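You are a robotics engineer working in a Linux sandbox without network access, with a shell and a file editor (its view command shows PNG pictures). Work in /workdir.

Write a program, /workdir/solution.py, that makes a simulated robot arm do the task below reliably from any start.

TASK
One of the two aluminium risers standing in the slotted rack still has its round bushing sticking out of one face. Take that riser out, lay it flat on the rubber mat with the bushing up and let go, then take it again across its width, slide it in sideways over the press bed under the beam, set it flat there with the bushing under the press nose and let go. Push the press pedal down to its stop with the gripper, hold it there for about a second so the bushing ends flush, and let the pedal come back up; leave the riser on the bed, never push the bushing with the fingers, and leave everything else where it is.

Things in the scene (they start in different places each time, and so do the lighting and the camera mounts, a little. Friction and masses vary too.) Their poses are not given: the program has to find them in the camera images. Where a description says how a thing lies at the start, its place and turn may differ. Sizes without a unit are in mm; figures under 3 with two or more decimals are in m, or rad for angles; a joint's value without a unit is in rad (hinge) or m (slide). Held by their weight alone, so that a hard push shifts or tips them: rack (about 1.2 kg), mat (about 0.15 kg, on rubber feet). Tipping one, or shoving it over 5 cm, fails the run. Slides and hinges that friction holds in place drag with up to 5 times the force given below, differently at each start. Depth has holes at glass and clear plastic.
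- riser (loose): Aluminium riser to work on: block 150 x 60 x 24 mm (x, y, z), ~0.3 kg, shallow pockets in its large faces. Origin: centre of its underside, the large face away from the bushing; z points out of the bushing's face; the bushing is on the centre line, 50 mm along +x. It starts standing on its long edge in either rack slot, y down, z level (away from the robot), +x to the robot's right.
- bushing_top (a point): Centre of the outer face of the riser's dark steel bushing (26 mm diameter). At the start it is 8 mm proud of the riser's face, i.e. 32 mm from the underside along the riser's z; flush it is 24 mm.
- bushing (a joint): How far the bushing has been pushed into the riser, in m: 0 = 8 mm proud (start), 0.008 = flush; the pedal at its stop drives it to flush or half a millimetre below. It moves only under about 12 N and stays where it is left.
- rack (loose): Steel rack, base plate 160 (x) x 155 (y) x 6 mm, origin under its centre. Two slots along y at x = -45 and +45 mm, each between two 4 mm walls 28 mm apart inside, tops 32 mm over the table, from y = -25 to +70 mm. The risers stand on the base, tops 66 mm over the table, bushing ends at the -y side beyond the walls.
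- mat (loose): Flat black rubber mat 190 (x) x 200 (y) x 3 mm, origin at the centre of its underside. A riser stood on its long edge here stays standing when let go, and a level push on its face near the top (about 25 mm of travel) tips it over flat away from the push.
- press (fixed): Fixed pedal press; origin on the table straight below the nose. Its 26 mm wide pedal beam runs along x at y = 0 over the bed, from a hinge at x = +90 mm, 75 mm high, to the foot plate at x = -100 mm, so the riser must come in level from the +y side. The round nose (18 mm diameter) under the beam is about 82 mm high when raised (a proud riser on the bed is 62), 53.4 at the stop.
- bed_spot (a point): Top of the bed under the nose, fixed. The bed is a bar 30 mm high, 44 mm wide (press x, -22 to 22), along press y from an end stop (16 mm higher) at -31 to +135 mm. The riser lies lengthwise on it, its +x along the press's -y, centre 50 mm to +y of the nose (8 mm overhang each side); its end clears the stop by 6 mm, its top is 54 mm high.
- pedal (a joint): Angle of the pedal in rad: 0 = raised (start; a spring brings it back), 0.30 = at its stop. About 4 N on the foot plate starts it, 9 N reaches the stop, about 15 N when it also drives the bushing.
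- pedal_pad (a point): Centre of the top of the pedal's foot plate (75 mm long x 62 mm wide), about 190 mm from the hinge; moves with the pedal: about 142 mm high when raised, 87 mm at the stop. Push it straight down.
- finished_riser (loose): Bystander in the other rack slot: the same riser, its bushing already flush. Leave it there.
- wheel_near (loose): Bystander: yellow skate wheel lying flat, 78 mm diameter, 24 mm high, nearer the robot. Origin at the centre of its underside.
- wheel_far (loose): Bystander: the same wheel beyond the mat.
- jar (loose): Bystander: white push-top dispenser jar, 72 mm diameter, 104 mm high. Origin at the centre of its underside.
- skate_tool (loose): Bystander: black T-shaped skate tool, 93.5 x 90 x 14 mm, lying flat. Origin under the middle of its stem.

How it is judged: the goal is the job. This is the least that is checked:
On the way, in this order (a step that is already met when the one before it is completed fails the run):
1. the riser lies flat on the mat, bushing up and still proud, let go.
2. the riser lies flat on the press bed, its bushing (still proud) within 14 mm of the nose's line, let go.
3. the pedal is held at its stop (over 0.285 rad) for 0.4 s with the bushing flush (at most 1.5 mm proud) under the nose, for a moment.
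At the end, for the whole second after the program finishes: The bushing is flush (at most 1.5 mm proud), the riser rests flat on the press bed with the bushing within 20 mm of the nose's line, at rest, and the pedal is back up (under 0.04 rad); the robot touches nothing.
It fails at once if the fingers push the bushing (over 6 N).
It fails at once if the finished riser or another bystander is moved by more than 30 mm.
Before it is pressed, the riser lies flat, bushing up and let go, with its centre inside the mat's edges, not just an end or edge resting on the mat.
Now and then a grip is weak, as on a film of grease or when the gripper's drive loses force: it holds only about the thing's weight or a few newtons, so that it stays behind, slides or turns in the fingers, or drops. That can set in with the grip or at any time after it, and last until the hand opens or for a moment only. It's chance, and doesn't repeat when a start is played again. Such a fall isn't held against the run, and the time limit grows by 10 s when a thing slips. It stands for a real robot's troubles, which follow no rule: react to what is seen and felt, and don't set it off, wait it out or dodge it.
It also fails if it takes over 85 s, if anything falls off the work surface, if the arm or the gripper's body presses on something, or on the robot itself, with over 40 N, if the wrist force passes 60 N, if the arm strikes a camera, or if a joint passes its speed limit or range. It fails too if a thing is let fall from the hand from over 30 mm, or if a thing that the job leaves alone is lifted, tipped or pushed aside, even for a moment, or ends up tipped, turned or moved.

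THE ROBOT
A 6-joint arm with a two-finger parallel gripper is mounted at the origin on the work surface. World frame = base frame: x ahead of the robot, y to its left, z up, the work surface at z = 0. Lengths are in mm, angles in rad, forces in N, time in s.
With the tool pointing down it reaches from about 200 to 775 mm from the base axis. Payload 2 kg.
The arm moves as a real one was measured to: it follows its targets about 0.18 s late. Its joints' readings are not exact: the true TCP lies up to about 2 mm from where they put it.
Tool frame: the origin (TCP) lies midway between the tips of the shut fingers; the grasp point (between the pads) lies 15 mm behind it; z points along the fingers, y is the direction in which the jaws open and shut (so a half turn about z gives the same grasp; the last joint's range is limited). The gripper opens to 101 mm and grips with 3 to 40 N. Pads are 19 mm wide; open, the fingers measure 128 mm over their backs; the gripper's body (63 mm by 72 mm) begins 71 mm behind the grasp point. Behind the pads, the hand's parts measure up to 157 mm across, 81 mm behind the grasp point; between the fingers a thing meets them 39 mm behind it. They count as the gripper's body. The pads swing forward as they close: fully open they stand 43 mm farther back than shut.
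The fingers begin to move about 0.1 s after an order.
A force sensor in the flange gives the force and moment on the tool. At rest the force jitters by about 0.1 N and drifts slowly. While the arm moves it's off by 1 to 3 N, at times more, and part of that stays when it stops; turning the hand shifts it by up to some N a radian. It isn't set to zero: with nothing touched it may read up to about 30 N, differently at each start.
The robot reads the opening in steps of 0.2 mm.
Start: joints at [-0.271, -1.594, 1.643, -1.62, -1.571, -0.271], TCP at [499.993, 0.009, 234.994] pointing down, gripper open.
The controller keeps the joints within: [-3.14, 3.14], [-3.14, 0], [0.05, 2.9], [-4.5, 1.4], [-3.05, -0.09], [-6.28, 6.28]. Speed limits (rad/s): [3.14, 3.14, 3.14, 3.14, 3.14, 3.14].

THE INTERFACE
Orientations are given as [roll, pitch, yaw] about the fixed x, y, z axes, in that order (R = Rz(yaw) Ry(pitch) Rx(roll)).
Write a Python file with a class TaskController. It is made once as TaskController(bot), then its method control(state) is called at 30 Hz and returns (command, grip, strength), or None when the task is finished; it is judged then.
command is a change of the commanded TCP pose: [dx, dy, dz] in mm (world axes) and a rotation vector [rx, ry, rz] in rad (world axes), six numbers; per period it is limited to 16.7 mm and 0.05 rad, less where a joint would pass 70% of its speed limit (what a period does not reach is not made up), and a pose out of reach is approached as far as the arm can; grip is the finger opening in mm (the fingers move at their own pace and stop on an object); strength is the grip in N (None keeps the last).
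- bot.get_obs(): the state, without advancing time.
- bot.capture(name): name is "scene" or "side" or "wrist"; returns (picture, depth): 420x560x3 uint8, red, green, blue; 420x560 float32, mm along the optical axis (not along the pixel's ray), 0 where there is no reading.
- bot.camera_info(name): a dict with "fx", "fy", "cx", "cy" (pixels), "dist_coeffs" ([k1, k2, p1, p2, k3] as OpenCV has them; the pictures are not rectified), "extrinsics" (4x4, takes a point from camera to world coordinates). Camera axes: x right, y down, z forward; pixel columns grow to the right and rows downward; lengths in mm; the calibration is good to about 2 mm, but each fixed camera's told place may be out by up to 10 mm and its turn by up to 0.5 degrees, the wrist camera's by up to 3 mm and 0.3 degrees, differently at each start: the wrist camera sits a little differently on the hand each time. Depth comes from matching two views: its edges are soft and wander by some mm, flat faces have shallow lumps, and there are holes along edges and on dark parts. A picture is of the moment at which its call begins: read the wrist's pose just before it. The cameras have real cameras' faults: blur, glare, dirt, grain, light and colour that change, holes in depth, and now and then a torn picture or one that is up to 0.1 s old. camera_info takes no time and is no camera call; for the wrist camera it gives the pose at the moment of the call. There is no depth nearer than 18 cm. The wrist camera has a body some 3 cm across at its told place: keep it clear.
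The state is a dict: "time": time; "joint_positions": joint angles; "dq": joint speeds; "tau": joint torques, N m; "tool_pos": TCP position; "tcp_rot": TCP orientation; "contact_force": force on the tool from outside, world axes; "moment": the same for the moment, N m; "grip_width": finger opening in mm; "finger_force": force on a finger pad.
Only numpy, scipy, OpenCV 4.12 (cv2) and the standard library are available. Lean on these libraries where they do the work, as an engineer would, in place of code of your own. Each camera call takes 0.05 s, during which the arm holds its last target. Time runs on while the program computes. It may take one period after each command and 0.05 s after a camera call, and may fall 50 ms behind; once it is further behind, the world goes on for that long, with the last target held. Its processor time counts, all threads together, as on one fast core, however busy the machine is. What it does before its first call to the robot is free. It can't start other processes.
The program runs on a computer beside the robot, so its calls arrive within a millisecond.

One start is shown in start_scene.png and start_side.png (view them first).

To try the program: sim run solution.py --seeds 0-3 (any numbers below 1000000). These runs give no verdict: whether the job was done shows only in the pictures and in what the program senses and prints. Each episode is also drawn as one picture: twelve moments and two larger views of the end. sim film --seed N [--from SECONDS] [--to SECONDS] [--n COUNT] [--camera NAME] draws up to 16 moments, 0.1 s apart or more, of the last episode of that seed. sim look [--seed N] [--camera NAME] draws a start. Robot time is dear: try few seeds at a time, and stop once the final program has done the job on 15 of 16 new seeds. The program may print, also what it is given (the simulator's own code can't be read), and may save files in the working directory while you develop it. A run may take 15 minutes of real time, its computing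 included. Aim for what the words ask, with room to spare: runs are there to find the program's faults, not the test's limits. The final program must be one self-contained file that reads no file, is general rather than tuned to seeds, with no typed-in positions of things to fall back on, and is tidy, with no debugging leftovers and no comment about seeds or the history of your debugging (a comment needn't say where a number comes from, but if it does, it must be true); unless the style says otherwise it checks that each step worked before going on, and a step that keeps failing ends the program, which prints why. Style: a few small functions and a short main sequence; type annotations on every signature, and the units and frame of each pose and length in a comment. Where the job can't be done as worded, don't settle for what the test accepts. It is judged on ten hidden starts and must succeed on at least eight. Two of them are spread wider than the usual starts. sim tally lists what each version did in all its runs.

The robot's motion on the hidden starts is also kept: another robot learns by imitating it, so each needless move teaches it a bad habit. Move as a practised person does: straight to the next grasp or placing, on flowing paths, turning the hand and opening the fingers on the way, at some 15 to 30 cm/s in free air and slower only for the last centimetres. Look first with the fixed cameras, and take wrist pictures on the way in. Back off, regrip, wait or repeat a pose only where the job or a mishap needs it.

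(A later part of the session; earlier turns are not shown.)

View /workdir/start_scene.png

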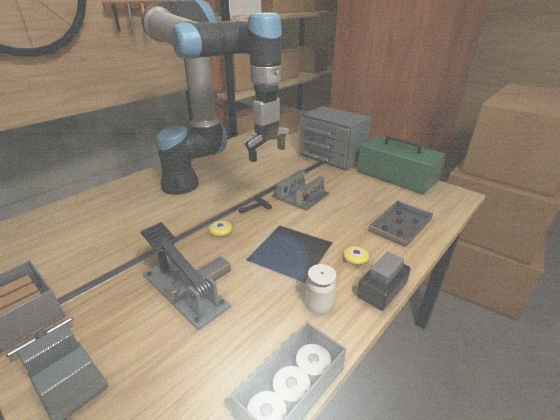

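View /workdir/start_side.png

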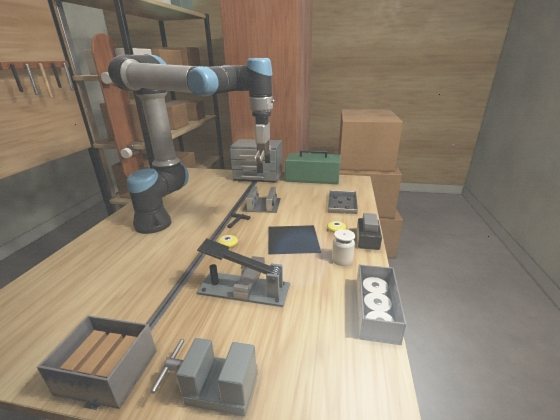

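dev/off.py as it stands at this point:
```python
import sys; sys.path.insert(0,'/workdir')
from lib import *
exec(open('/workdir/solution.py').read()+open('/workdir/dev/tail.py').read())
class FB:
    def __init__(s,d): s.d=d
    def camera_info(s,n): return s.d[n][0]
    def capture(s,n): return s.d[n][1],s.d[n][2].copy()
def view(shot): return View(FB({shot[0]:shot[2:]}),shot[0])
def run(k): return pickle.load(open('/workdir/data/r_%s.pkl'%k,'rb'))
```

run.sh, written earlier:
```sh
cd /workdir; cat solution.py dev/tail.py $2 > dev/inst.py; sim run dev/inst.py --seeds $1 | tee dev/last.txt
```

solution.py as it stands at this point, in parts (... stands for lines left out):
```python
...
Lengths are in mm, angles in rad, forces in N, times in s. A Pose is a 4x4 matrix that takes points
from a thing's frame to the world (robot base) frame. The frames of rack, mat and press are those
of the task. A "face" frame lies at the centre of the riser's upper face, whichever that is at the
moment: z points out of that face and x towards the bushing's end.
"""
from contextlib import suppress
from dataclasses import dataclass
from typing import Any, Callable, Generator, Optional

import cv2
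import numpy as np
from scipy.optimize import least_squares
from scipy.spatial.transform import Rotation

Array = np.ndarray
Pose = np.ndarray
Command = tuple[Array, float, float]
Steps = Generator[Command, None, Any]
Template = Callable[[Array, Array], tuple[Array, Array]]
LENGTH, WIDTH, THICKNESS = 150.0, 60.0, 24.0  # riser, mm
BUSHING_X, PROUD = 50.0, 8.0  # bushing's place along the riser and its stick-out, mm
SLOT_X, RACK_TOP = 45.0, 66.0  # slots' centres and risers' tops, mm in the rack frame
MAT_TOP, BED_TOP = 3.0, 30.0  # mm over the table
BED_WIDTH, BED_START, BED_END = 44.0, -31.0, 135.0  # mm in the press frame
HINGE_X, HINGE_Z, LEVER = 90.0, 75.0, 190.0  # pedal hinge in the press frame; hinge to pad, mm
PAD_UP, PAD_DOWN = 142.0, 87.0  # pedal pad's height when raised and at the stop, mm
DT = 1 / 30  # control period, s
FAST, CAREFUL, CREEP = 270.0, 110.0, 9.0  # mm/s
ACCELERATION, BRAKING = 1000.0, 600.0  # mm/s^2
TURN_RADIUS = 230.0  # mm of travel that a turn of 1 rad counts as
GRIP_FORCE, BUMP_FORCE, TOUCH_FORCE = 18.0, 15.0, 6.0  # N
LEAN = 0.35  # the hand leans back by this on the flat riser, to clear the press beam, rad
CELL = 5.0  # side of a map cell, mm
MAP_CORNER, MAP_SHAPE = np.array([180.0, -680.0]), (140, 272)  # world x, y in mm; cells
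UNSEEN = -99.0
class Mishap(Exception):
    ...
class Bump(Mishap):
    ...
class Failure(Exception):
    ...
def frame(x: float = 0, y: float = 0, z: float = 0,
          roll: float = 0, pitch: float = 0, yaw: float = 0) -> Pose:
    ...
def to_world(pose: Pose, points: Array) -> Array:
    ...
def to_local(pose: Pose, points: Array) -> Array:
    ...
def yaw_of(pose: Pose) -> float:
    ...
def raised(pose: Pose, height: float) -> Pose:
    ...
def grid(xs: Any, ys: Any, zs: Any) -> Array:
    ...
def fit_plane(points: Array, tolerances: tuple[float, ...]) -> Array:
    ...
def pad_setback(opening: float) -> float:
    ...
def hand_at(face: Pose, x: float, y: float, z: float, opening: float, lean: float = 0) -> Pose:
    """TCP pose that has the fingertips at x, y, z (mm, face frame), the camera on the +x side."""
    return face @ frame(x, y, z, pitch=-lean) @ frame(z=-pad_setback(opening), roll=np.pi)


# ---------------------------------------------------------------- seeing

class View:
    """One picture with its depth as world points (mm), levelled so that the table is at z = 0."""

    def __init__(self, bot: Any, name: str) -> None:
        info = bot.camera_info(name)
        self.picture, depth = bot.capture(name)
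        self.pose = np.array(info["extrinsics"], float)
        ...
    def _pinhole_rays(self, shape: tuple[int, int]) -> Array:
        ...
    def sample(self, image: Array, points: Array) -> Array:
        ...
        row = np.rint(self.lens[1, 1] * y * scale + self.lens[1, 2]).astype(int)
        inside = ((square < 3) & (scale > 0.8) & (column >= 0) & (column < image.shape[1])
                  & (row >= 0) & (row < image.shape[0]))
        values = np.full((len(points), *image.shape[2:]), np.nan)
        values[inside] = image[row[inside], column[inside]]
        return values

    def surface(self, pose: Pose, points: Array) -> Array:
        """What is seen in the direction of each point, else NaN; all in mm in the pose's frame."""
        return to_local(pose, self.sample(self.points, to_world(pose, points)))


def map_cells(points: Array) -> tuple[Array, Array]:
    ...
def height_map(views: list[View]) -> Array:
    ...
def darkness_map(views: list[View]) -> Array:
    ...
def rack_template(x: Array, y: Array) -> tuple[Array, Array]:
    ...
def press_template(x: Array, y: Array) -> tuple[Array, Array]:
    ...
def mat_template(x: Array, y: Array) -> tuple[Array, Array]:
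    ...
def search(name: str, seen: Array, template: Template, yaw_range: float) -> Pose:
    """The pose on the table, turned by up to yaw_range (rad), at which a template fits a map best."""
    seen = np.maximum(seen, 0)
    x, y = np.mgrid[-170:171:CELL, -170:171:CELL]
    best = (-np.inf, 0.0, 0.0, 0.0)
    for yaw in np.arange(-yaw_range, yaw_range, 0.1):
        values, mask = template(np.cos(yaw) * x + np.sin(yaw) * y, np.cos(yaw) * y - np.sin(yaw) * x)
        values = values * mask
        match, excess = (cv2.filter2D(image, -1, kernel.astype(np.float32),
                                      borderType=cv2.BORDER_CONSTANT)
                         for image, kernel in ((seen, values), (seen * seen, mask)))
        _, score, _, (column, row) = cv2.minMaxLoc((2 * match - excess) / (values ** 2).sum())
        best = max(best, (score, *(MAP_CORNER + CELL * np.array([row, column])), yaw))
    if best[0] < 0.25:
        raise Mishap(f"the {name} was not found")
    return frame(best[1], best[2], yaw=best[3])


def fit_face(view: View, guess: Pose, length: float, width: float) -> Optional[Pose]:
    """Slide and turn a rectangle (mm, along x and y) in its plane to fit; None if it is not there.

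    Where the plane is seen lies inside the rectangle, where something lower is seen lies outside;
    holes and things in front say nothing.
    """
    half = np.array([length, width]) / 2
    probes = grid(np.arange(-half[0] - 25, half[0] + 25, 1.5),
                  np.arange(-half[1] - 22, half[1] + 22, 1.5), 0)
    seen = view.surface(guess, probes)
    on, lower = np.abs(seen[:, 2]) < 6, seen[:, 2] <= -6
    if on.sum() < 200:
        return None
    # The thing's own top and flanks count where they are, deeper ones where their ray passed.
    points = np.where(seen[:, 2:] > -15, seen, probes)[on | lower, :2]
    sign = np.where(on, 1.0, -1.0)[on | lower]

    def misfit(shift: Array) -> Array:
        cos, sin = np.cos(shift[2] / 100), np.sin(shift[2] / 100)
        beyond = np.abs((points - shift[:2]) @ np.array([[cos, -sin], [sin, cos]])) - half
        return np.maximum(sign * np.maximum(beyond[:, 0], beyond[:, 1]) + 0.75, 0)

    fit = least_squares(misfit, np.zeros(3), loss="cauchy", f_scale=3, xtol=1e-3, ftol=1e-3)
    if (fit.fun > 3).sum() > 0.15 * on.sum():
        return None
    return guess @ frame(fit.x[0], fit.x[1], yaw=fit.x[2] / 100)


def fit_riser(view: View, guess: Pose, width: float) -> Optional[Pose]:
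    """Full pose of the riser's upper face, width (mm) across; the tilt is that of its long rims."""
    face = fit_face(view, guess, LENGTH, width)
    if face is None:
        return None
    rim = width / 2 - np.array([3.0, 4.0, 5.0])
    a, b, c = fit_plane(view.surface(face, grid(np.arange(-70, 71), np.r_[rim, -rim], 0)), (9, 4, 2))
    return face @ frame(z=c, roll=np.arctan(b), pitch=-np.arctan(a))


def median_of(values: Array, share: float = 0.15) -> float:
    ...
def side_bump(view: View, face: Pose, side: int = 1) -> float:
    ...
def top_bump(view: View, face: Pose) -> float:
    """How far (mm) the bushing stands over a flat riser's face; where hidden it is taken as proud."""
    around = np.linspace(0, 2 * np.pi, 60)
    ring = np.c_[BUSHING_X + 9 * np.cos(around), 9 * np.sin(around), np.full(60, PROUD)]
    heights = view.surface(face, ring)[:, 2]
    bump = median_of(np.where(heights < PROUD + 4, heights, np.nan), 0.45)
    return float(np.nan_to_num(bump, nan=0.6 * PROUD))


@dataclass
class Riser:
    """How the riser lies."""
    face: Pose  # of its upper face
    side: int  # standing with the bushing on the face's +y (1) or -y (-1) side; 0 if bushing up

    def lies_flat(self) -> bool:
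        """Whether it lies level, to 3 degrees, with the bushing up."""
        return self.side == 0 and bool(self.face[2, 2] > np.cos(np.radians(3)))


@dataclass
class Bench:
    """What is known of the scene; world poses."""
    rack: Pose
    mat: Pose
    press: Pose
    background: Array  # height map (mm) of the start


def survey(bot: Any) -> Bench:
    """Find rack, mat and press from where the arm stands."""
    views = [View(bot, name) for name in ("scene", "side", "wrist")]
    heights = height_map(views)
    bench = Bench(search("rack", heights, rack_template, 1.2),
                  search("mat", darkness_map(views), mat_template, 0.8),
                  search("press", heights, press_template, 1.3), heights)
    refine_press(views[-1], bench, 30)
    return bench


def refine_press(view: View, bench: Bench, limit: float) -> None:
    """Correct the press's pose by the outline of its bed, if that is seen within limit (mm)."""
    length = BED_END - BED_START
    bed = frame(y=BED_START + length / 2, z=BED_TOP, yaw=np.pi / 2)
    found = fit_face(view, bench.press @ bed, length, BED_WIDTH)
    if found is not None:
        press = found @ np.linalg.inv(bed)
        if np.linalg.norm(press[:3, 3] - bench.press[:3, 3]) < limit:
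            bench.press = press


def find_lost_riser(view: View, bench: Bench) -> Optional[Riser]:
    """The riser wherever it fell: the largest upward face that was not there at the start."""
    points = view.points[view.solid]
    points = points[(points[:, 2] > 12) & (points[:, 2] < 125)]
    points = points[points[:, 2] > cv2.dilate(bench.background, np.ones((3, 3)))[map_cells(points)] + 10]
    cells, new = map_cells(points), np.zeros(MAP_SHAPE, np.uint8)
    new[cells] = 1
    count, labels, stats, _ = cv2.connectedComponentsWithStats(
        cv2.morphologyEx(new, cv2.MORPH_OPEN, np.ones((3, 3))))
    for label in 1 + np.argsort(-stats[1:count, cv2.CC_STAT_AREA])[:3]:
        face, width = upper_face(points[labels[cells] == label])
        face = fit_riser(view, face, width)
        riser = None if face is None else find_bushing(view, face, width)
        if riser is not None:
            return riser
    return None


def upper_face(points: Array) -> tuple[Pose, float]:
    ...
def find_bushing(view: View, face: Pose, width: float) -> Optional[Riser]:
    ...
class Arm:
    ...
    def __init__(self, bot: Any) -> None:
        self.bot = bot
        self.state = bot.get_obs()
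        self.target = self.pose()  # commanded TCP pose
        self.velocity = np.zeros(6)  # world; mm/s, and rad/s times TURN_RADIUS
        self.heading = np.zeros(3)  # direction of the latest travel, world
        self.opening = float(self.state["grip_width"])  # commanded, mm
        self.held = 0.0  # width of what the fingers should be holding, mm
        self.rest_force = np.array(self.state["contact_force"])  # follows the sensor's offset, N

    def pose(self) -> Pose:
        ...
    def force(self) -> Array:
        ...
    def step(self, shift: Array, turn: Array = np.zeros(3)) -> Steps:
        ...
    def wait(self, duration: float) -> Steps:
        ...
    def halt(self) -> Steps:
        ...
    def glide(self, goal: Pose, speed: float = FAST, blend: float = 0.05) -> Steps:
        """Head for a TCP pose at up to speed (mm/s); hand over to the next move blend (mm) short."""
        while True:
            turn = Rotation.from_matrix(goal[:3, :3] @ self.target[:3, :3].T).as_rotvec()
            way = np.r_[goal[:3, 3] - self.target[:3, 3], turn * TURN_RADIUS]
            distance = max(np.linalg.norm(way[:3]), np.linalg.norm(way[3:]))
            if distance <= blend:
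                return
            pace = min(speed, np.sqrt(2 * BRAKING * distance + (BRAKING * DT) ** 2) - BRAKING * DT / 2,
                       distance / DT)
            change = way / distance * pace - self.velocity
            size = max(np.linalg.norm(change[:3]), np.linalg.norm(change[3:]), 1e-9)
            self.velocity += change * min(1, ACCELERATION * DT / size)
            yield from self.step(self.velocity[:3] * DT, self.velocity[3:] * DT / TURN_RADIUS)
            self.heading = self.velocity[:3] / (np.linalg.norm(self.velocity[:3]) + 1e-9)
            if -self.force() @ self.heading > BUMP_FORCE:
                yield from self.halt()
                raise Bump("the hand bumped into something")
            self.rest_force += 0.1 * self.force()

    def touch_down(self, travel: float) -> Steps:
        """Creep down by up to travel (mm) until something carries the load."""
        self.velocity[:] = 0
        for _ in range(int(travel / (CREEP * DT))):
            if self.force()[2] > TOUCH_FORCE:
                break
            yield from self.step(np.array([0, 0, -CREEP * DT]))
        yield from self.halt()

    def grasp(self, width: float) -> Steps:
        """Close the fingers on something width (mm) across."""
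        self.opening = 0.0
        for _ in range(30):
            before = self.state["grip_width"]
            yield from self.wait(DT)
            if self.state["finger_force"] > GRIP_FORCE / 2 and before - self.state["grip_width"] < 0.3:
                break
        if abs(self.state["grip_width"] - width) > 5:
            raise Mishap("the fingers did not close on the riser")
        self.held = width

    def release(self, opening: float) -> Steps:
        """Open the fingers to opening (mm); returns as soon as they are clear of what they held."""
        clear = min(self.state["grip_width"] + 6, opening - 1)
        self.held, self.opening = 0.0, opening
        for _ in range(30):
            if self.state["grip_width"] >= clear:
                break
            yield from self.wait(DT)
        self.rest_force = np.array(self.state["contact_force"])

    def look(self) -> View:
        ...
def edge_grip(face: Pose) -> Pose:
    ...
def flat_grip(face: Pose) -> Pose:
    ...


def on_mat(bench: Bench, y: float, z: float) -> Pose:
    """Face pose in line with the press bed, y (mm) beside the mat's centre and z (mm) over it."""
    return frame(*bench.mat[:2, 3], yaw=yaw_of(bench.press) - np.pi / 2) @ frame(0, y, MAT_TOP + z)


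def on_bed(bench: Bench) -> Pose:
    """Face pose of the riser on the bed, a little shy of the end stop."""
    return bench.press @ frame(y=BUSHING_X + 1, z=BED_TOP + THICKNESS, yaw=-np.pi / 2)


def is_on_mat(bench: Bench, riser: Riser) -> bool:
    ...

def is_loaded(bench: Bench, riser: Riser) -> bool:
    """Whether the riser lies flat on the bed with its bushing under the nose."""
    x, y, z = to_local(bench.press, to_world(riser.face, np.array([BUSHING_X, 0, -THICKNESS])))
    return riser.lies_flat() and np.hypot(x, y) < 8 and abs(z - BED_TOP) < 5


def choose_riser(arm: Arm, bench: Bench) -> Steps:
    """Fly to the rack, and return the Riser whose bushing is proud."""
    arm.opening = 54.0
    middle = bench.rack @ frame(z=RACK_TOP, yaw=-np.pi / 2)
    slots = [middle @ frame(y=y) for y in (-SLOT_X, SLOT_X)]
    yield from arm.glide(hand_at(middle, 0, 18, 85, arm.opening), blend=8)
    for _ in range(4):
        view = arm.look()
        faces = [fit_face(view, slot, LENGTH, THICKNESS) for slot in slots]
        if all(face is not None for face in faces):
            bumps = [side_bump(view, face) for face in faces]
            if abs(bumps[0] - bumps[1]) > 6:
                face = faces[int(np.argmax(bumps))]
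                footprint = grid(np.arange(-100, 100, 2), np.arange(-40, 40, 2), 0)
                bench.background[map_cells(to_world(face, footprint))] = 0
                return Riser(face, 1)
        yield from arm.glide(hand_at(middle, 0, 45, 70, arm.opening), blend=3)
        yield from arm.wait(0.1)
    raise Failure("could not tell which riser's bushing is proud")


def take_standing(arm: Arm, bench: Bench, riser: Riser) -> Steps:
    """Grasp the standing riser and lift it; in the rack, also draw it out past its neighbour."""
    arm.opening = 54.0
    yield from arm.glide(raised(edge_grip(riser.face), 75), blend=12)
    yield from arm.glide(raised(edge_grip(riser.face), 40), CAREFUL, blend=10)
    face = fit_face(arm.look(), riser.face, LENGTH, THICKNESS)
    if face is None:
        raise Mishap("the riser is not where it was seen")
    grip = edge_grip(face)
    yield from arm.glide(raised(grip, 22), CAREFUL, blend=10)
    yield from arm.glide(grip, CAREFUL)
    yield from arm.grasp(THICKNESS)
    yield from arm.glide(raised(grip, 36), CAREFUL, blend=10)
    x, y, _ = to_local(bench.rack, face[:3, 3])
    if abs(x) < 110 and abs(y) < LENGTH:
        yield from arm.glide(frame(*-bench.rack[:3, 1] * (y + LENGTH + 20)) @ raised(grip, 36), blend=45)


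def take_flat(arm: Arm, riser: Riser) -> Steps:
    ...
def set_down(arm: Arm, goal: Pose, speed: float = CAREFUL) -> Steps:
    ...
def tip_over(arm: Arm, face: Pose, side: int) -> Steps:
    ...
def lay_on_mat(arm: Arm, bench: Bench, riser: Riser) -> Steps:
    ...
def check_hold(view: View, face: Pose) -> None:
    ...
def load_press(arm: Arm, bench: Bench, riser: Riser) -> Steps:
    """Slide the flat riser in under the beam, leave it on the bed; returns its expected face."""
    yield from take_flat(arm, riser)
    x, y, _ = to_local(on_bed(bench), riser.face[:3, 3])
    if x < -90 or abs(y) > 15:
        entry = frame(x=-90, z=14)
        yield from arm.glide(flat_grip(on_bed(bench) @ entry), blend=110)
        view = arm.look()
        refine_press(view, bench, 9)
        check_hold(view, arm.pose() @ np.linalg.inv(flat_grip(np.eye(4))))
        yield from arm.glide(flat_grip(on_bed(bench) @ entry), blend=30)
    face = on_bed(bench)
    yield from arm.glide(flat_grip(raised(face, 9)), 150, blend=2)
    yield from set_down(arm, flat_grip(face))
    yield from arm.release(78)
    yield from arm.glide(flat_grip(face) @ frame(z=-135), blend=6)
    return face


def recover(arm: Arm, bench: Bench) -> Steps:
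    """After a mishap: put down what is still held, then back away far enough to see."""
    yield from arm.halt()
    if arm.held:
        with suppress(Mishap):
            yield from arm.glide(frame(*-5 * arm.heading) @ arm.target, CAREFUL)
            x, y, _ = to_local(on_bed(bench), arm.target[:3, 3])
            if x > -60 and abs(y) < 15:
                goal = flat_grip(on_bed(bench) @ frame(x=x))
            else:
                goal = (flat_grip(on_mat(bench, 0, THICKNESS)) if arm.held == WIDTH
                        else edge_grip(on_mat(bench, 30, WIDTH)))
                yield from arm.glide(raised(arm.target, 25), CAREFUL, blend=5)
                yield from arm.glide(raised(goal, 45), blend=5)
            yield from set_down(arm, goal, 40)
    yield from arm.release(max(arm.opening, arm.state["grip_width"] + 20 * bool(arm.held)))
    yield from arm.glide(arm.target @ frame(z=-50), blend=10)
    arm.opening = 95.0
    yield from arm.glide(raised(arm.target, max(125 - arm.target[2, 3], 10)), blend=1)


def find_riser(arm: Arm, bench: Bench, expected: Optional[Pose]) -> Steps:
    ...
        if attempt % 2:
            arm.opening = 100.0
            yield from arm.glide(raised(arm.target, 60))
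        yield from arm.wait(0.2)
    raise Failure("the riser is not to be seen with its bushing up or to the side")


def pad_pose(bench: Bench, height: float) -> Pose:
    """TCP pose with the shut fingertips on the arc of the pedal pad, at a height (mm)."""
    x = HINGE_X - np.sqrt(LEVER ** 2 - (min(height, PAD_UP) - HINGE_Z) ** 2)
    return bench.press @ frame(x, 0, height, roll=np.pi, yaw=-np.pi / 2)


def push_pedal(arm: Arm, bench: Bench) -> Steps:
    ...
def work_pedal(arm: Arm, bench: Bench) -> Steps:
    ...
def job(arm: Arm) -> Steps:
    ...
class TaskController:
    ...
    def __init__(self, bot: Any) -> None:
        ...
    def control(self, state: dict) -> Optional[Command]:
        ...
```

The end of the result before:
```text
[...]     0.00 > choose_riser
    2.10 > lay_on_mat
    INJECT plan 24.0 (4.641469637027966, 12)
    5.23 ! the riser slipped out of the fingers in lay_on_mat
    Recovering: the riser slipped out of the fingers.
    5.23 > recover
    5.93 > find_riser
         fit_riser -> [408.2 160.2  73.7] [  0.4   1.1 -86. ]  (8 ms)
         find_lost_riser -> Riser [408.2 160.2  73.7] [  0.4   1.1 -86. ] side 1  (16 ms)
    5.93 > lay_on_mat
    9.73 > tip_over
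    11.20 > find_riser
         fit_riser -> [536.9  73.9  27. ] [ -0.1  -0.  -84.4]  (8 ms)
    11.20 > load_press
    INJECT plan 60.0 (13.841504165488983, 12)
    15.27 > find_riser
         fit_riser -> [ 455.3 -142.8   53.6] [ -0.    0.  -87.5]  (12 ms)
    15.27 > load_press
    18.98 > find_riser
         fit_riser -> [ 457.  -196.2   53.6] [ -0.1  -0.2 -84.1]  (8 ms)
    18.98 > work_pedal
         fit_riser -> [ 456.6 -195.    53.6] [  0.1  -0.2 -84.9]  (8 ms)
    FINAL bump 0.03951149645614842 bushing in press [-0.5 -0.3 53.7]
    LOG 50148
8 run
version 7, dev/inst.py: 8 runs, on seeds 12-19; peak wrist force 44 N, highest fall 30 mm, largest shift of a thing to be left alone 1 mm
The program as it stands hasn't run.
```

```bash
cd /workdir; cat > dev/v7.py <<'E'
from off import *
rows=[]
for k,t in [a.split(':') for a in sys.argv[1:]]:
    S=[s for s in run(k)['shots'] if s[0]=='wrist']; s=min(S,key=lambda s:abs(s[1]-float(t))); v=view(s)
    rows.append(np.vstack([v.picture,cm(np.nan_to_num(v.points[...,2]),-5,80,np.isfinite(v.points[...,2]))]))
save('a.png',np.hstack(rows))
E
python3 dev/v7.py 65228:7.25 51595:10.78 29199:5.96; sim film --seed 16 --from 5.1 --to 8.4 --n 12 --camera wrist
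```

View /workdir/pics/a.png

```text
picture: /workdir/pics/part_1_16.png
```

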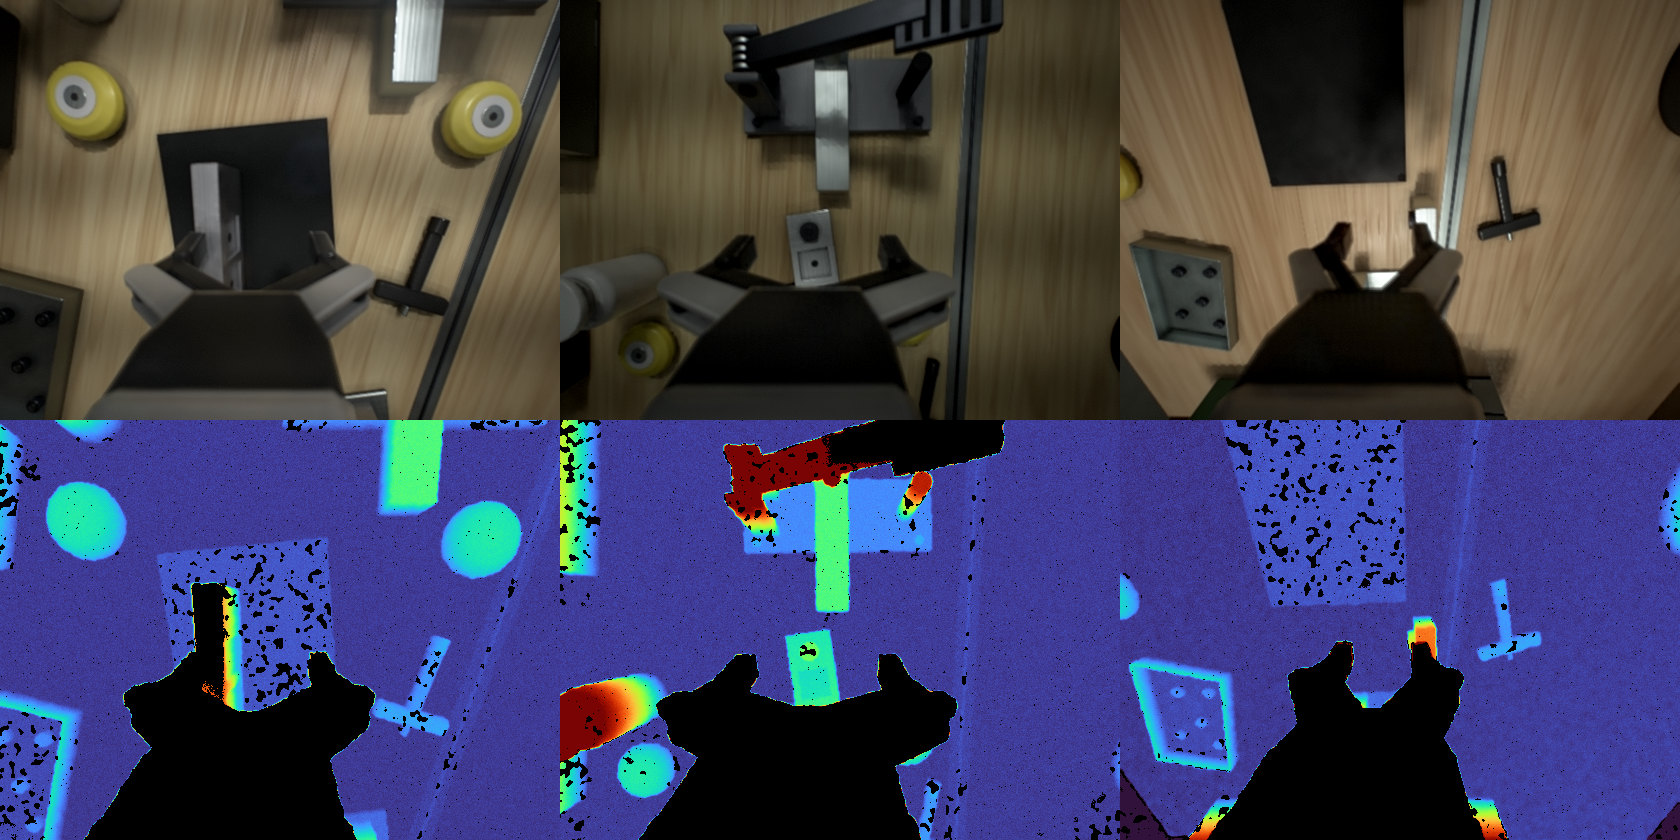

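```bash
cd /workdir; cat > dev/ed3.py <<'E'
s=open('solution.py').read()
def rep(a,b):
    global s
    assert s.count(a)==1,a
    s=s.replace(a,b)
def block(a,b,new):
    global s
    i=s.index(a); j=s.index(b,i); s=s[:i]+new+s[j:]
rep("from typing","from functools import lru_cache\nfrom typing")
block('class View:','    def surface','''@lru_cache(maxsize=None)
def pixel_rays(lens: tuple[float, ...], distortion: tuple[float, ...], shape: tuple[int, int]) -> Array:
    """Each pixel's ray in the camera frame, scaled to z = 1."""
    pixels = np.dstack(np.indices(shape, np.float32)[::-1]).reshape(-1, 1, 2)
    rays = cv2.undistortPoints(pixels, np.reshape(lens, (3, 3)), np.array(distortion))
    return cv2.convertPointsToHomogeneous(rays).reshape(*shape, 3)


class View:
    """One picture with its depth as world points (mm), levelled so that the table is at z = 0."""

    def __init__(self, bot: Any, name: str) -> None:
        info = bot.camera_info(name)
        self.picture, depth = bot.capture(name)
        self.pose = np.array(info["extrinsics"], float)  # of the camera
        self.lens = np.array([[info["fx"], 0, info["cx"]], [0, info["fy"], info["cy"]], [0, 0, 1]])
        self.distortion = np.array(info["dist_coeffs"], float)
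        rays = pixel_rays(tuple(self.lens.flat), tuple(self.distortion), depth.shape)
        self.points = cv2.transform(rays * depth[..., None], self.pose[:3])
        self.points[depth == 0] = np.nan
        jump = cv2.morphologyEx(depth, cv2.MORPH_GRADIENT, np.ones((3, 3)))
        self.solid = jump < 0.04 * depth  # neither a hole nor an edge's smear
        table = self.points[::6, ::6][self.solid[::6, ::6]]
        a, b, c = fit_plane(table[np.hypot(table[:, 0], table[:, 1]) < 950], (25, 8, 4, 2.5))
        self.points[..., 2] -= a * self.points[..., 0] + b * self.points[..., 1] + c
        self.pose[2, 3] -= a * self.pose[0, 3] + b * self.pose[1, 3] + c

    def sample(self, image: Array, points: Array) -> Array:
        """An image's values at the pixels where the world points (n x 3, mm) appear, else NaN."""
        local = to_local(self.pose, points)
        pixels = cv2.projectPoints(local, np.zeros(3), np.zeros(3), self.lens, self.distortion)[0]
        column, row = np.rint(np.clip(pixels[:, 0], -1, 1e4)).astype(int).T
        inside = ((np.hypot(local[:, 0], local[:, 1]) < 1.7 * local[:, 2])
                  & (column >= 0) & (column < image.shape[1]) & (row >= 0) & (row < image.shape[0]))
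        values = np.full((len(points), *image.shape[2:]), np.nan)
        values[inside] = image[row[inside], column[inside]]
        return values

''')
rep('raise Mishap(f"the {name}','raise Failure(f"the {name}')
rep('''    if on.sum() < 200:
        return None
''','''    if on.sum() < 0.2 * length * width / 1.5 ** 2:
        return None
''')
rep('''    return face @ frame(z=c, roll=np.arctan(b), pitch=-np.arctan(a))
''','''    if np.hypot(a, b) > 0.12:
        return None
    return face @ frame(z=c, roll=np.arctan(b), pitch=-np.arctan(a))
''')
rep('''    background: Array  # height map (mm) of the start
''','''    background: Array  # height map (mm) of the start
    press_doubt: float = 35.0  # how far the press may be from its pose, mm
''')
rep('''    heights = height_map(views)
''','''    close = height_map(views[2:])
    heights = np.where(close > UNSEEN, close, height_map(views[:2]))
''')
rep('refine_press(views[-1], bench, 30)','refine_press(views[2], bench)')
rep('refine_press(view, bench, 9)','refine_press(view, bench)')
rep('bench: Bench, limit: float)','bench: Bench)')
rep("if that is seen within limit (mm).","if that is seen where it can be.")
rep('''< limit:
            bench.press = press''','''< bench.press_doubt:
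            bench.press, bench.press_doubt = press, 10.0''')
rep('self.heading = np.zeros(3)  # direction of the latest travel, world','self.travel = np.zeros(3)  # velocity of the latest glide, mm/s, world')
rep('''            self.heading = self.velocity[:3] / (np.linalg.norm(self.velocity[:3]) + 1e-9)
            if -self.force() @ self.heading > BUMP_FORCE:''','''            if -self.force() @ self.travel > BUMP_FORCE * np.linalg.norm(self.travel):''')
rep('''            yield from self.step(self.velocity[:3] * DT,''','''            self.travel = self.velocity[:3].copy()
            yield from self.step(self.travel * DT,''')
rep("self.rest_force += 0.1 * self.force()","self.rest_force += np.clip(0.1 * self.force(), -0.4, 0.4)")
rep('''        self.rest_force = np.array(self.state["contact_force"])

    def look''','''
    def look''')
rep('''> 5:
            raise Mishap("the fingers did''','''> 4:
            self.opening = width + 22
            raise Mishap("the fingers did''')
rep('def touch_down(self, travel: float)','def touch_down(self, reach: float)'); rep("up to travel (mm)","up to reach (mm)"); rep("int(travel /","int(reach /")
block('def choose_riser','def take_standing','''def choose_riser(arm: Arm, bench: Bench) -> Steps:
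    """Fly to the rack, and return the Riser whose bushing is proud."""
    arm.opening = 54.0
    for attempt in range(4):
        middle = bench.rack @ frame(z=RACK_TOP, yaw=-np.pi / 2)
        yield from arm.glide(hand_at(middle, 0, 18 + 8 * attempt, 85, arm.opening), blend=6)
        view = arm.look()
        faces = [fit_face(view, middle @ frame(y=y), LENGTH, THICKNESS) for y in (-SLOT_X, SLOT_X)]
        bumps = [np.nan if face is None else side_bump(view, face) for face in faces]
        if abs(bumps[0] - bumps[1]) > 8:
            face = faces[int(np.argmax(bumps))]
            bench.rack = frame(*(faces[0] + faces[1])[:2, 3] / 2, yaw=yaw_of(face) + np.pi / 2)
            footprint = grid(np.arange(-100, 100, 2), np.arange(-40, 40, 2), 0)
            bench.background[map_cells(to_world(face, footprint))] = 0
            return Riser(face, 1)
        yield from arm.wait(0.2)
        bench.rack = search("rack", height_map([arm.look()]), rack_template, 1.2)
    raise Failure("could not tell which riser's bushing is proud")


''')
block('def recover','def pad_pose','''def put_down(arm: Arm, bench: Bench) -> Steps:
    """Get rid of a badly held riser: on the bed if it is over it, else on the mat."""
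    yield from arm.glide(frame(*-5 * arm.travel / (np.linalg.norm(arm.travel) + 1e-9)) @ arm.target)
    x, y, _ = to_local(on_bed(bench), arm.target[:3, 3])
    if x > -60 and abs(y) < 15:
        goal = flat_grip(on_bed(bench) @ frame(x=x - flat_grip(np.eye(4))[0, 3]))
    else:
        goal = (flat_grip(on_mat(bench, 0, THICKNESS)) if arm.held == WIDTH
                else edge_grip(on_mat(bench, 30, WIDTH)))
        yield from arm.glide(raised(arm.target, 20), CAREFUL, blend=5)
        yield from arm.glide(raised(goal, 45), blend=5)
    yield from set_down(arm, goal, 40)


def recover(arm: Arm, bench: Bench) -> Steps:
    """After a mishap: stop, let go, and back away far enough to see the riser."""
    yield from arm.halt()
    if arm.held:
        with suppress(Mishap):
            yield from put_down(arm, bench)
    yield from arm.release(arm.held + 22 if arm.held else arm.opening)
    overshoot = 0.2 * arm.travel[:2]  # mm that the hand has gone on since the riser was lost
    lookout = frame(*-overshoot) @ arm.target @ frame(z=-max(140 - arm.target[2, 3], 20))
    yield from arm.glide(arm.target @ frame(z=-45), blend=20)
    arm.opening = 100.0
    yield from arm.glide(lookout)
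    yield from arm.wait(0.1)


def find_riser(arm: Arm, bench: Bench, expected: Optional[Pose]) -> Steps:
    """Return the Riser: at a glance if it lies flat at the expected face, else by a wider search."""
    for attempt in range(6):
        view = arm.look()
        face = None if expected is None else fit_riser(view, expected, WIDTH)
        if face is not None and top_bump(view, face) > PROUD / 2 and Riser(face, 0).lies_flat():
            return Riser(face, 0)
        if attempt > 1 or expected is None:
            riser = find_lost_riser(view, bench)
            if riser is not None:
                return riser
        if attempt % 2:
            yield from arm.glide(arm.target @ frame(z=-70))
            arm.opening = 100.0
        yield from arm.wait(0.2)
    raise Failure("the riser is not to be seen with its bushing up or to the side")


''')
open('solution.py','w').write(s)
E
python3 dev/ed3.py
cat > dev/t3.py <<'E'
from off import *
import io,contextlib,time
src=open('/workdir/solution.py').read().replace("    if best[0] < 0.25:","    SC.append(best[0])\n    if best[0] < 0.25:"); SC=[]; exec(src)
for f in sorted(glob.glob('/workdir/data/r_*')):
    S=pickle.load(open(f,'rb'))['shots']; SC.clear(); t=time.process_time()
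    b=survey(FB({s[0]:s[2:] for s in S[:3]})); t1=time.process_time(); v=view(S[3]); m=b.rack@frame(z=66,yaw=-np.pi/2)
    F=[fit_face(v,m@frame(y=y),150,24) for y in(-45,45)]; t2=time.process_time()
    # mat from wrist only, press score
    mw=search('m',darkness_map([view(S[2])]),mat_template,.8)
    print(f[-10:],np.array(SC)*100,b.press_doubt,'rack err',to_local(b.rack,(F[0]+F[1])[:3,3]/2)[:2],np.array([side_bump(v,x) for x in F]),'mat',(mw-b.mat)[:2,3],'%.2f %.3f'%(t1-t,t2-t1))
E
python3 dev/t3.py
```

```text
134490.pkl [79.7 97.2 78.1 84.2] 10.0 rack err [1.9 4.6] [30.5  3. ] mat [5. 0.] 0.34 0.027
_14002.pkl [77.7 96.4 78.1 82.8] 10.0 rack err [2.6 7.7] [31.2  0. ] mat [-5.  5.] 0.28 0.014
143737.pkl [77.8 94.7 76.4 82.4] 10.0 rack err [-3.9  0.6] [ 1.7 30.9] mat [0. 5.] 0.27 0.012
_21937.pkl [83.7 95.3 81.2 83.1] 10.0 rack err [-7.5 -0.4] [18.1  0. ] mat [5. 0.] 0.29 0.014
_23017.pkl [80.9 96.7 86.2 86.4] 10.0 rack err [3.6 3.8] [ 0.  31.6] mat [0. 0.] 0.27 0.013
_29199.pkl [78.5 96.1 78.9 86.9] 10.0 rack err [-4.1  7.3] [25.5  0. ] mat [0. 0.] 0.27 0.014
_30333.pkl [80.5 96.6 74.3 81.5] 10.0 rack err [-1.5  1.1] [ 0.  33.4] mat [0. 0.] 0.27 0.012
r_3348.pkl [84.1 93.3 80.1 83.5] 10.0 rack err [-0.3  6.4] [-3.1 30.3] mat [-5.  5.] 0.27 0.013
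_41171.pkl [80.  95.4 80.  84. ] 10.0 rack err [1.4 2.9] [ 0. 29.] mat [0. 0.] 0.27 0.012
r_4903.pkl [81.5 95.7 80.2 80.5] 10.0 rack err [-4.5  8.9] [25.1  0. ] mat [-5. -5.] 0.27 0.013
_50148.pkl [84.9 96.2 85.  83.9] 10.0 rack err [-4.7  4.4] [-2.8 29.7] mat [ 0. -5.] 0.27 0.013
_51595.pkl [79.3 94.1 80.3 80.8] 10.0 rack err [-1.1  1.9] [-3.3 31.4] mat [0. 0.] 0.27 0.011
_52954.pkl [78.1 95.  81.  84.3] 10.0 rack err [0.1 1.1] [ 0.  32.2] mat [0. 0.] 0.27 0.010
_54007.pkl [87.9 95.2 81.1 89.3] 10.0 rack err [-2.1  4.5] [-0.7 30.9] mat [-5.  0.] 0.27 0.012
_57310.pkl [83.1 93.2 84.9 92.8] 10.0 rack err [-3.2  3.3] [-2.6 31. ] mat [0. 0.] 0.27 0.013
_60743.pkl [67.2 94.2 78.  95.7] 10.0 rack err [ 0.8 10.7] [28.4  0. ] mat [ 0. -5.] 0.27 0.015
_62856.pkl [66.6 88.3 76.4 54.4] 10.0 rack err [-4.7 13. ] [31.  0.] mat [ -5. -10.] 0.28 0.015
_65228.pkl [74.  93.9 73.  81.9] 10.0 rack err [-0.6  1.1] [ 0.  30.6] mat [-5. -5.] 0.28 0.014
_72661.pkl [81.5 95.4 56.7 86.5] 10.0 rack err [-0.7  8. ] [ 0.  28.9] mat [5. 0.] 0.28 0.014
_86397.pkl [78.5 95.6 78.7 93.1] 10.0 rack err [-2.7  9. ] [22.9  0. ] mat [0. 0.] 0.27 0.015
```

```bash
cd /workdir; cat >> dev/inj.py <<'E'
E
sed -e 's/^SALT=0.*/SALT=1; KINDS=[0]/' dev/inj.py > dev/inj2.py; cat >> dev/inj2.py <<'E'
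_g=Arm.grasp; _seen=set()
def _grasp(s,w):
    if w not in _seen:
        _seen.add(w); m=int(_S['rng'].integers(4)); print('INJECT hold mode',w,['low','nose down','nose up','shift'][m])
        p=s.target[:3,3]; about=lambda a: frame(*p)@frame(yaw=yaw_of(s.target))@frame(pitch=a)@frame(yaw=-yaw_of(s.target))@frame(*-p)
        T=[frame(z=15 if w==24 else 10),frame(z=3)@about(-.3),frame(z=3)@about(.25),frame(*(-12*np.r_[s.target[:2,0],0]))][m]
        yield from s.glide(T@s.target)
    yield from _g(s,w)
Arm.grasp=_grasp
_im=is_on_mat
def is_on_mat(b,r):
    if 'm' not in _seen and _S['rng'].random()<.25: _seen.add('m'); print('INJECT not on mat'); return False
    _seen.add('m'); return _im(b,r)
E
F="grep -v -e search -e job -e drawn -e printed -e fit_face -e _bump -e take_ -e push_ -e choose -e plan"
bash dev/run.sh 20-27 dev/inj2.py | $F; sim tally | tail -2
```

```text
seed 20: ran (23.19 s, 0.39 s of it while the program computed)
  peaks (forces smoothed over 0.04 s; joint_speed as a share of its limit): {'wrist_N': 41.1, 'joint_speed': 0.48}
    2.01 > lay_on_mat
    INJECT hold mode 24.0 shift
    5.64 > set_down
    6.47 > tip_over
    7.94 > find_riser
         fit_riser -> [504.3 -89.6  27.3] [  0.   -0.  -96.6]  (8 ms)
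    INJECT not on mat
    7.94 > lay_on_mat
    INJECT hold mode 60.0 low
    9.69 > set_down
    10.82 > find_riser
         fit_riser -> [517.4 -81.3  27.3] [ -0.   -0.  -96.9]  (4 ms)
    10.82 > load_press
    13.79 > set_down
    15.29 > find_riser
         fit_riser -> [ 443.6 -308.1   54.1] [  0.1   0.  -97.2]  (4 ms)
    15.29 > work_pedal
         fit_riser -> [ 444.1 -308.    53.9] [ -0.    0.  -97.2]  (4 ms)
    FINAL bump 0.5327340714003849 bushing in press [-0.5  0.8 53.8]
    LOG 123410
seed 21: ran (23.82 s, 0.36 s of it while the program computed)
  peaks (forces smoothed over 0.04 s; joint_speed as a share of its limit): {'wrist_N': 34.77, 'joint_speed': 0.52}
    2.08 > lay_on_mat
    INJECT hold mode 24.0 shift
    5.47 > set_down
    6.31 > tip_over
    7.78 > find_riser
         fit_riser -> [481.9  40.8  27.3] [   0.1   -0.  -112.1]  (7 ms)
    INJECT not on mat
    7.78 > lay_on_mat
    INJECT hold mode 60.0 nose up
    10.06 > set_down
    11.36 > find_riser
         fit_riser -> [500.   49.6  27.3] [   0.2   -0.  -112.5]  (8 ms)
    11.36 > load_press
    14.49 > set_down
    15.99 > find_riser
         fit_riser -> [ 497.1 -236.4   53.8] [   0.    -0.1 -112.3]  (8 ms)
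    15.99 > work_pedal
         fit_riser -> [ 497.8 -235.    54. ] [  -0.1   -0.  -112. ]  (8 ms)
    FINAL bump 0.12790062892329507 bushing in press [-1.8  0.5 54. ]
    LOG 74197
seed 22: ran (28.52 s, 0.38 s of it while the program computed)
  peaks (forces smoothed over 0.04 s; joint_speed as a share of its limit): {'wrist_N': 23.73, 'joint_speed': 0.39}
    2.26 > lay_on_mat
    INJECT hold mode 24.0 nose up
    6.92 > set_down
    7.56 > tip_over
    9.03 > find_riser
         fit_riser -> [619.8 -18.6  27.1] [ -0.    0.  -77.5]  (8 ms)
    9.03 > load_press
    INJECT hold mode 60.0 nose down
    11.78 ! the riser sagged in the fingers in load_press
    Recovering: the riser sagged in the fingers.
    11.78 > recover
    11.96 > put_down
    12.76 > set_down
    15.62 > find_riser
         fit_riser -> [634.6 -26.6  27.1] [ -0.    0.  102.1]  (8 ms)
         find_lost_riser -> Riser [634.6 -26.6  27.1] [  0.   -0.  -77.9] side 0  (13 ms)
    15.62 > load_press
    19.12 > set_down
    20.62 > find_riser
         fit_riser -> [ 504.5 -271.    53.4] [ -0.1  -0.  -78.2]  (4 ms)
    20.62 > work_pedal
         fit_riser -> [ 504.5 -268.1   53.5] [ -0.2   0.1 -77.8]  (4 ms)
    FINAL bump 0.6617969795921125 bushing in press [-0.9  0.1 53.4]
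    LOG 47691
seed 23: ran (20.35 s, 0.37 s of it while the program computed)
  peaks (forces smoothed over 0.04 s; joint_speed as a share of its limit): {'wrist_N': 48.38, 'joint_speed': 0.46}
    2.32 > lay_on_mat
    INJECT hold mode 24.0 low
    5.58 > set_down
    5.92 > tip_over
    7.42 > find_riser
         fit_riser -> [545.2  -5.6  26.9] [  0.   -0.1 -83.5]  (8 ms)
    7.42 > load_press
    INJECT hold mode 60.0 nose up
    11.12 > set_down
    12.35 > find_riser
         fit_riser -> [ 540.9 -264.6   53.5] [  0.  -0. -82.]  (8 ms)
    12.35 > work_pedal
         fit_riser -> [ 540.6 -262.8   53.5] [  0.1  -0.1 -82.2]  (8 ms)
    FINAL bump 0.30348312961094015 bushing in press [-1.9  6.3 53.6]
    LOG 148419
seed 24: ran (25.34 s, 0.34 s of it while the program computed)
  peaks (forces smoothed over 0.04 s; joint_speed as a share of its limit): {'wrist_N': 26.82, 'joint_speed': 0.44}
    2.29 > lay_on_mat
    INJECT hold mode 24.0 shift
    6.03 > set_down
    6.86 > tip_over
    8.32 > find_riser
         fit_riser -> [444.8  54.8  27.2] [   0.1   -0.1 -112.7]  (8 ms)
    INJECT not on mat
    8.32 > lay_on_mat
    INJECT hold mode 60.0 nose down
    10.71 > set_down
    12.47 > find_riser
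         fit_riser -> [458.6  54.2  27.3] [   0.1   -0.1 -112.3]  (8 ms)
    12.47 > load_press
    16.01 > set_down
    17.57 > find_riser
         fit_riser -> [ 513.5 -319.2   53.7] [   0.1   -0.2 -112.8]  (8 ms)
    17.57 > work_pedal
         fit_riser -> [ 514.5 -318.7   53.8] [  -0.    -0.1 -112.8]  (8 ms)
    FINAL bump 0.3364378049988899 bushing in press [ 1.5 -0.  53.9]
    LOG 18007
seed 25: ran (26.21 s, 0.36 s of it while the program computed)
  peaks (forces smoothed over 0.04 s; joint_speed as a share of its limit): {'wrist_N': 42.46, 'joint_speed': 0.47}
    2.24 > lay_on_mat
    INJECT hold mode 24.0 low
    5.34 > set_down
    5.67 > tip_over
    7.21 > find_riser
         fit_riser -> [518.2   4.   27.3] [   0.    -0.  -102.4]  (4 ms)
    7.21 > load_press
    INJECT hold mode 60.0 nose down
    10.24 ! the hand bumped into something in load_press
    Recovering: the hand bumped into something.
    10.24 > recover
    10.31 > put_down
    11.24 > set_down
    13.64 > find_riser
         fit_riser -> [525.9 -16.2  27.2] [-0.1 -0.  66.1]  (8 ms)
         find_lost_riser -> Riser [525.9 -16.2  27.2] [   0.1    0.  -113.9] side 0  (16 ms)
    13.64 > load_press
    16.88 > set_down
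    18.44 > find_riser
         fit_riser -> [ 598.3 -214.4   54. ] [   0.3   -0.1 -102.8]  (8 ms)
    18.44 > work_pedal
         fit_riser -> [ 599.1 -215.8   54. ] [  -0.    -0.1 -102.6]  (8 ms)
    FINAL bump 0.22150556407708002 bushing in press [ 1.6 -0.1 54.1]
    LOG 12093
seed 26: ran (20.65 s, 0.37 s of it while the program computed)
  peaks (forces smoothed over 0.04 s; joint_speed as a share of its limit): {'wrist_N': 44.65, 'joint_speed': 0.49}
    2.18 > lay_on_mat
    INJECT hold mode 24.0 low
    5.85 > set_down
    6.18 > tip_over
    7.72 > find_riser
         fit_riser -> [519.2  45.3  27.3] [  0.   -0.  -73.4]  (8 ms)
    7.72 > load_press
    INJECT hold mode 60.0 nose up
    11.45 > set_down
    12.68 > find_riser
         fit_riser -> [ 492.2 -222.9   54. ] [ -0.1   0.  -73.4]  (8 ms)
    12.68 > work_pedal
         fit_riser -> [ 492.  -222.5   54.1] [  0.    0.1 -73.7]  (8 ms)
    FINAL bump 0.33897642261499883 bushing in press [-0.4  6.4 54.1]
    LOG 61836
seed 27: ran (22.0 s, 0.35 s of it while the program computed)
  peaks (forces smoothed over 0.04 s; joint_speed as a share of its limit): {'wrist_N': 23.42, 'joint_speed': 0.45}
    2.57 > lay_on_mat
    INJECT hold mode 24.0 nose up
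    7.03 > set_down
    7.63 > tip_over
    9.10 > find_riser
         fit_riser -> [489.9   3.9  27.2] [  -0.1   -0.1 -106.5]  (8 ms)
    9.10 > load_press
    INJECT hold mode 60.0 nose up
    12.77 > set_down
    13.97 > find_riser
         fit_riser -> [ 617.7 -178.1   53.7] [  -0.    -0.  -106.9]  (8 ms)
    13.97 > work_pedal
         fit_riser -> [ 619.2 -176.2   53.8] [   0.     0.  -106.7]  (7 ms)
    FINAL bump 0.2796863802841527 bushing in press [-2.8  5.8 53.8]
    LOG 31840
8 run
version 8, dev/inst.py: 8 runs, on seeds 20-27; peak wrist force 48 N, highest fall 8 mm, largest shift of a thing to be left alone 1 mm
The program as it stands hasn't run.
```

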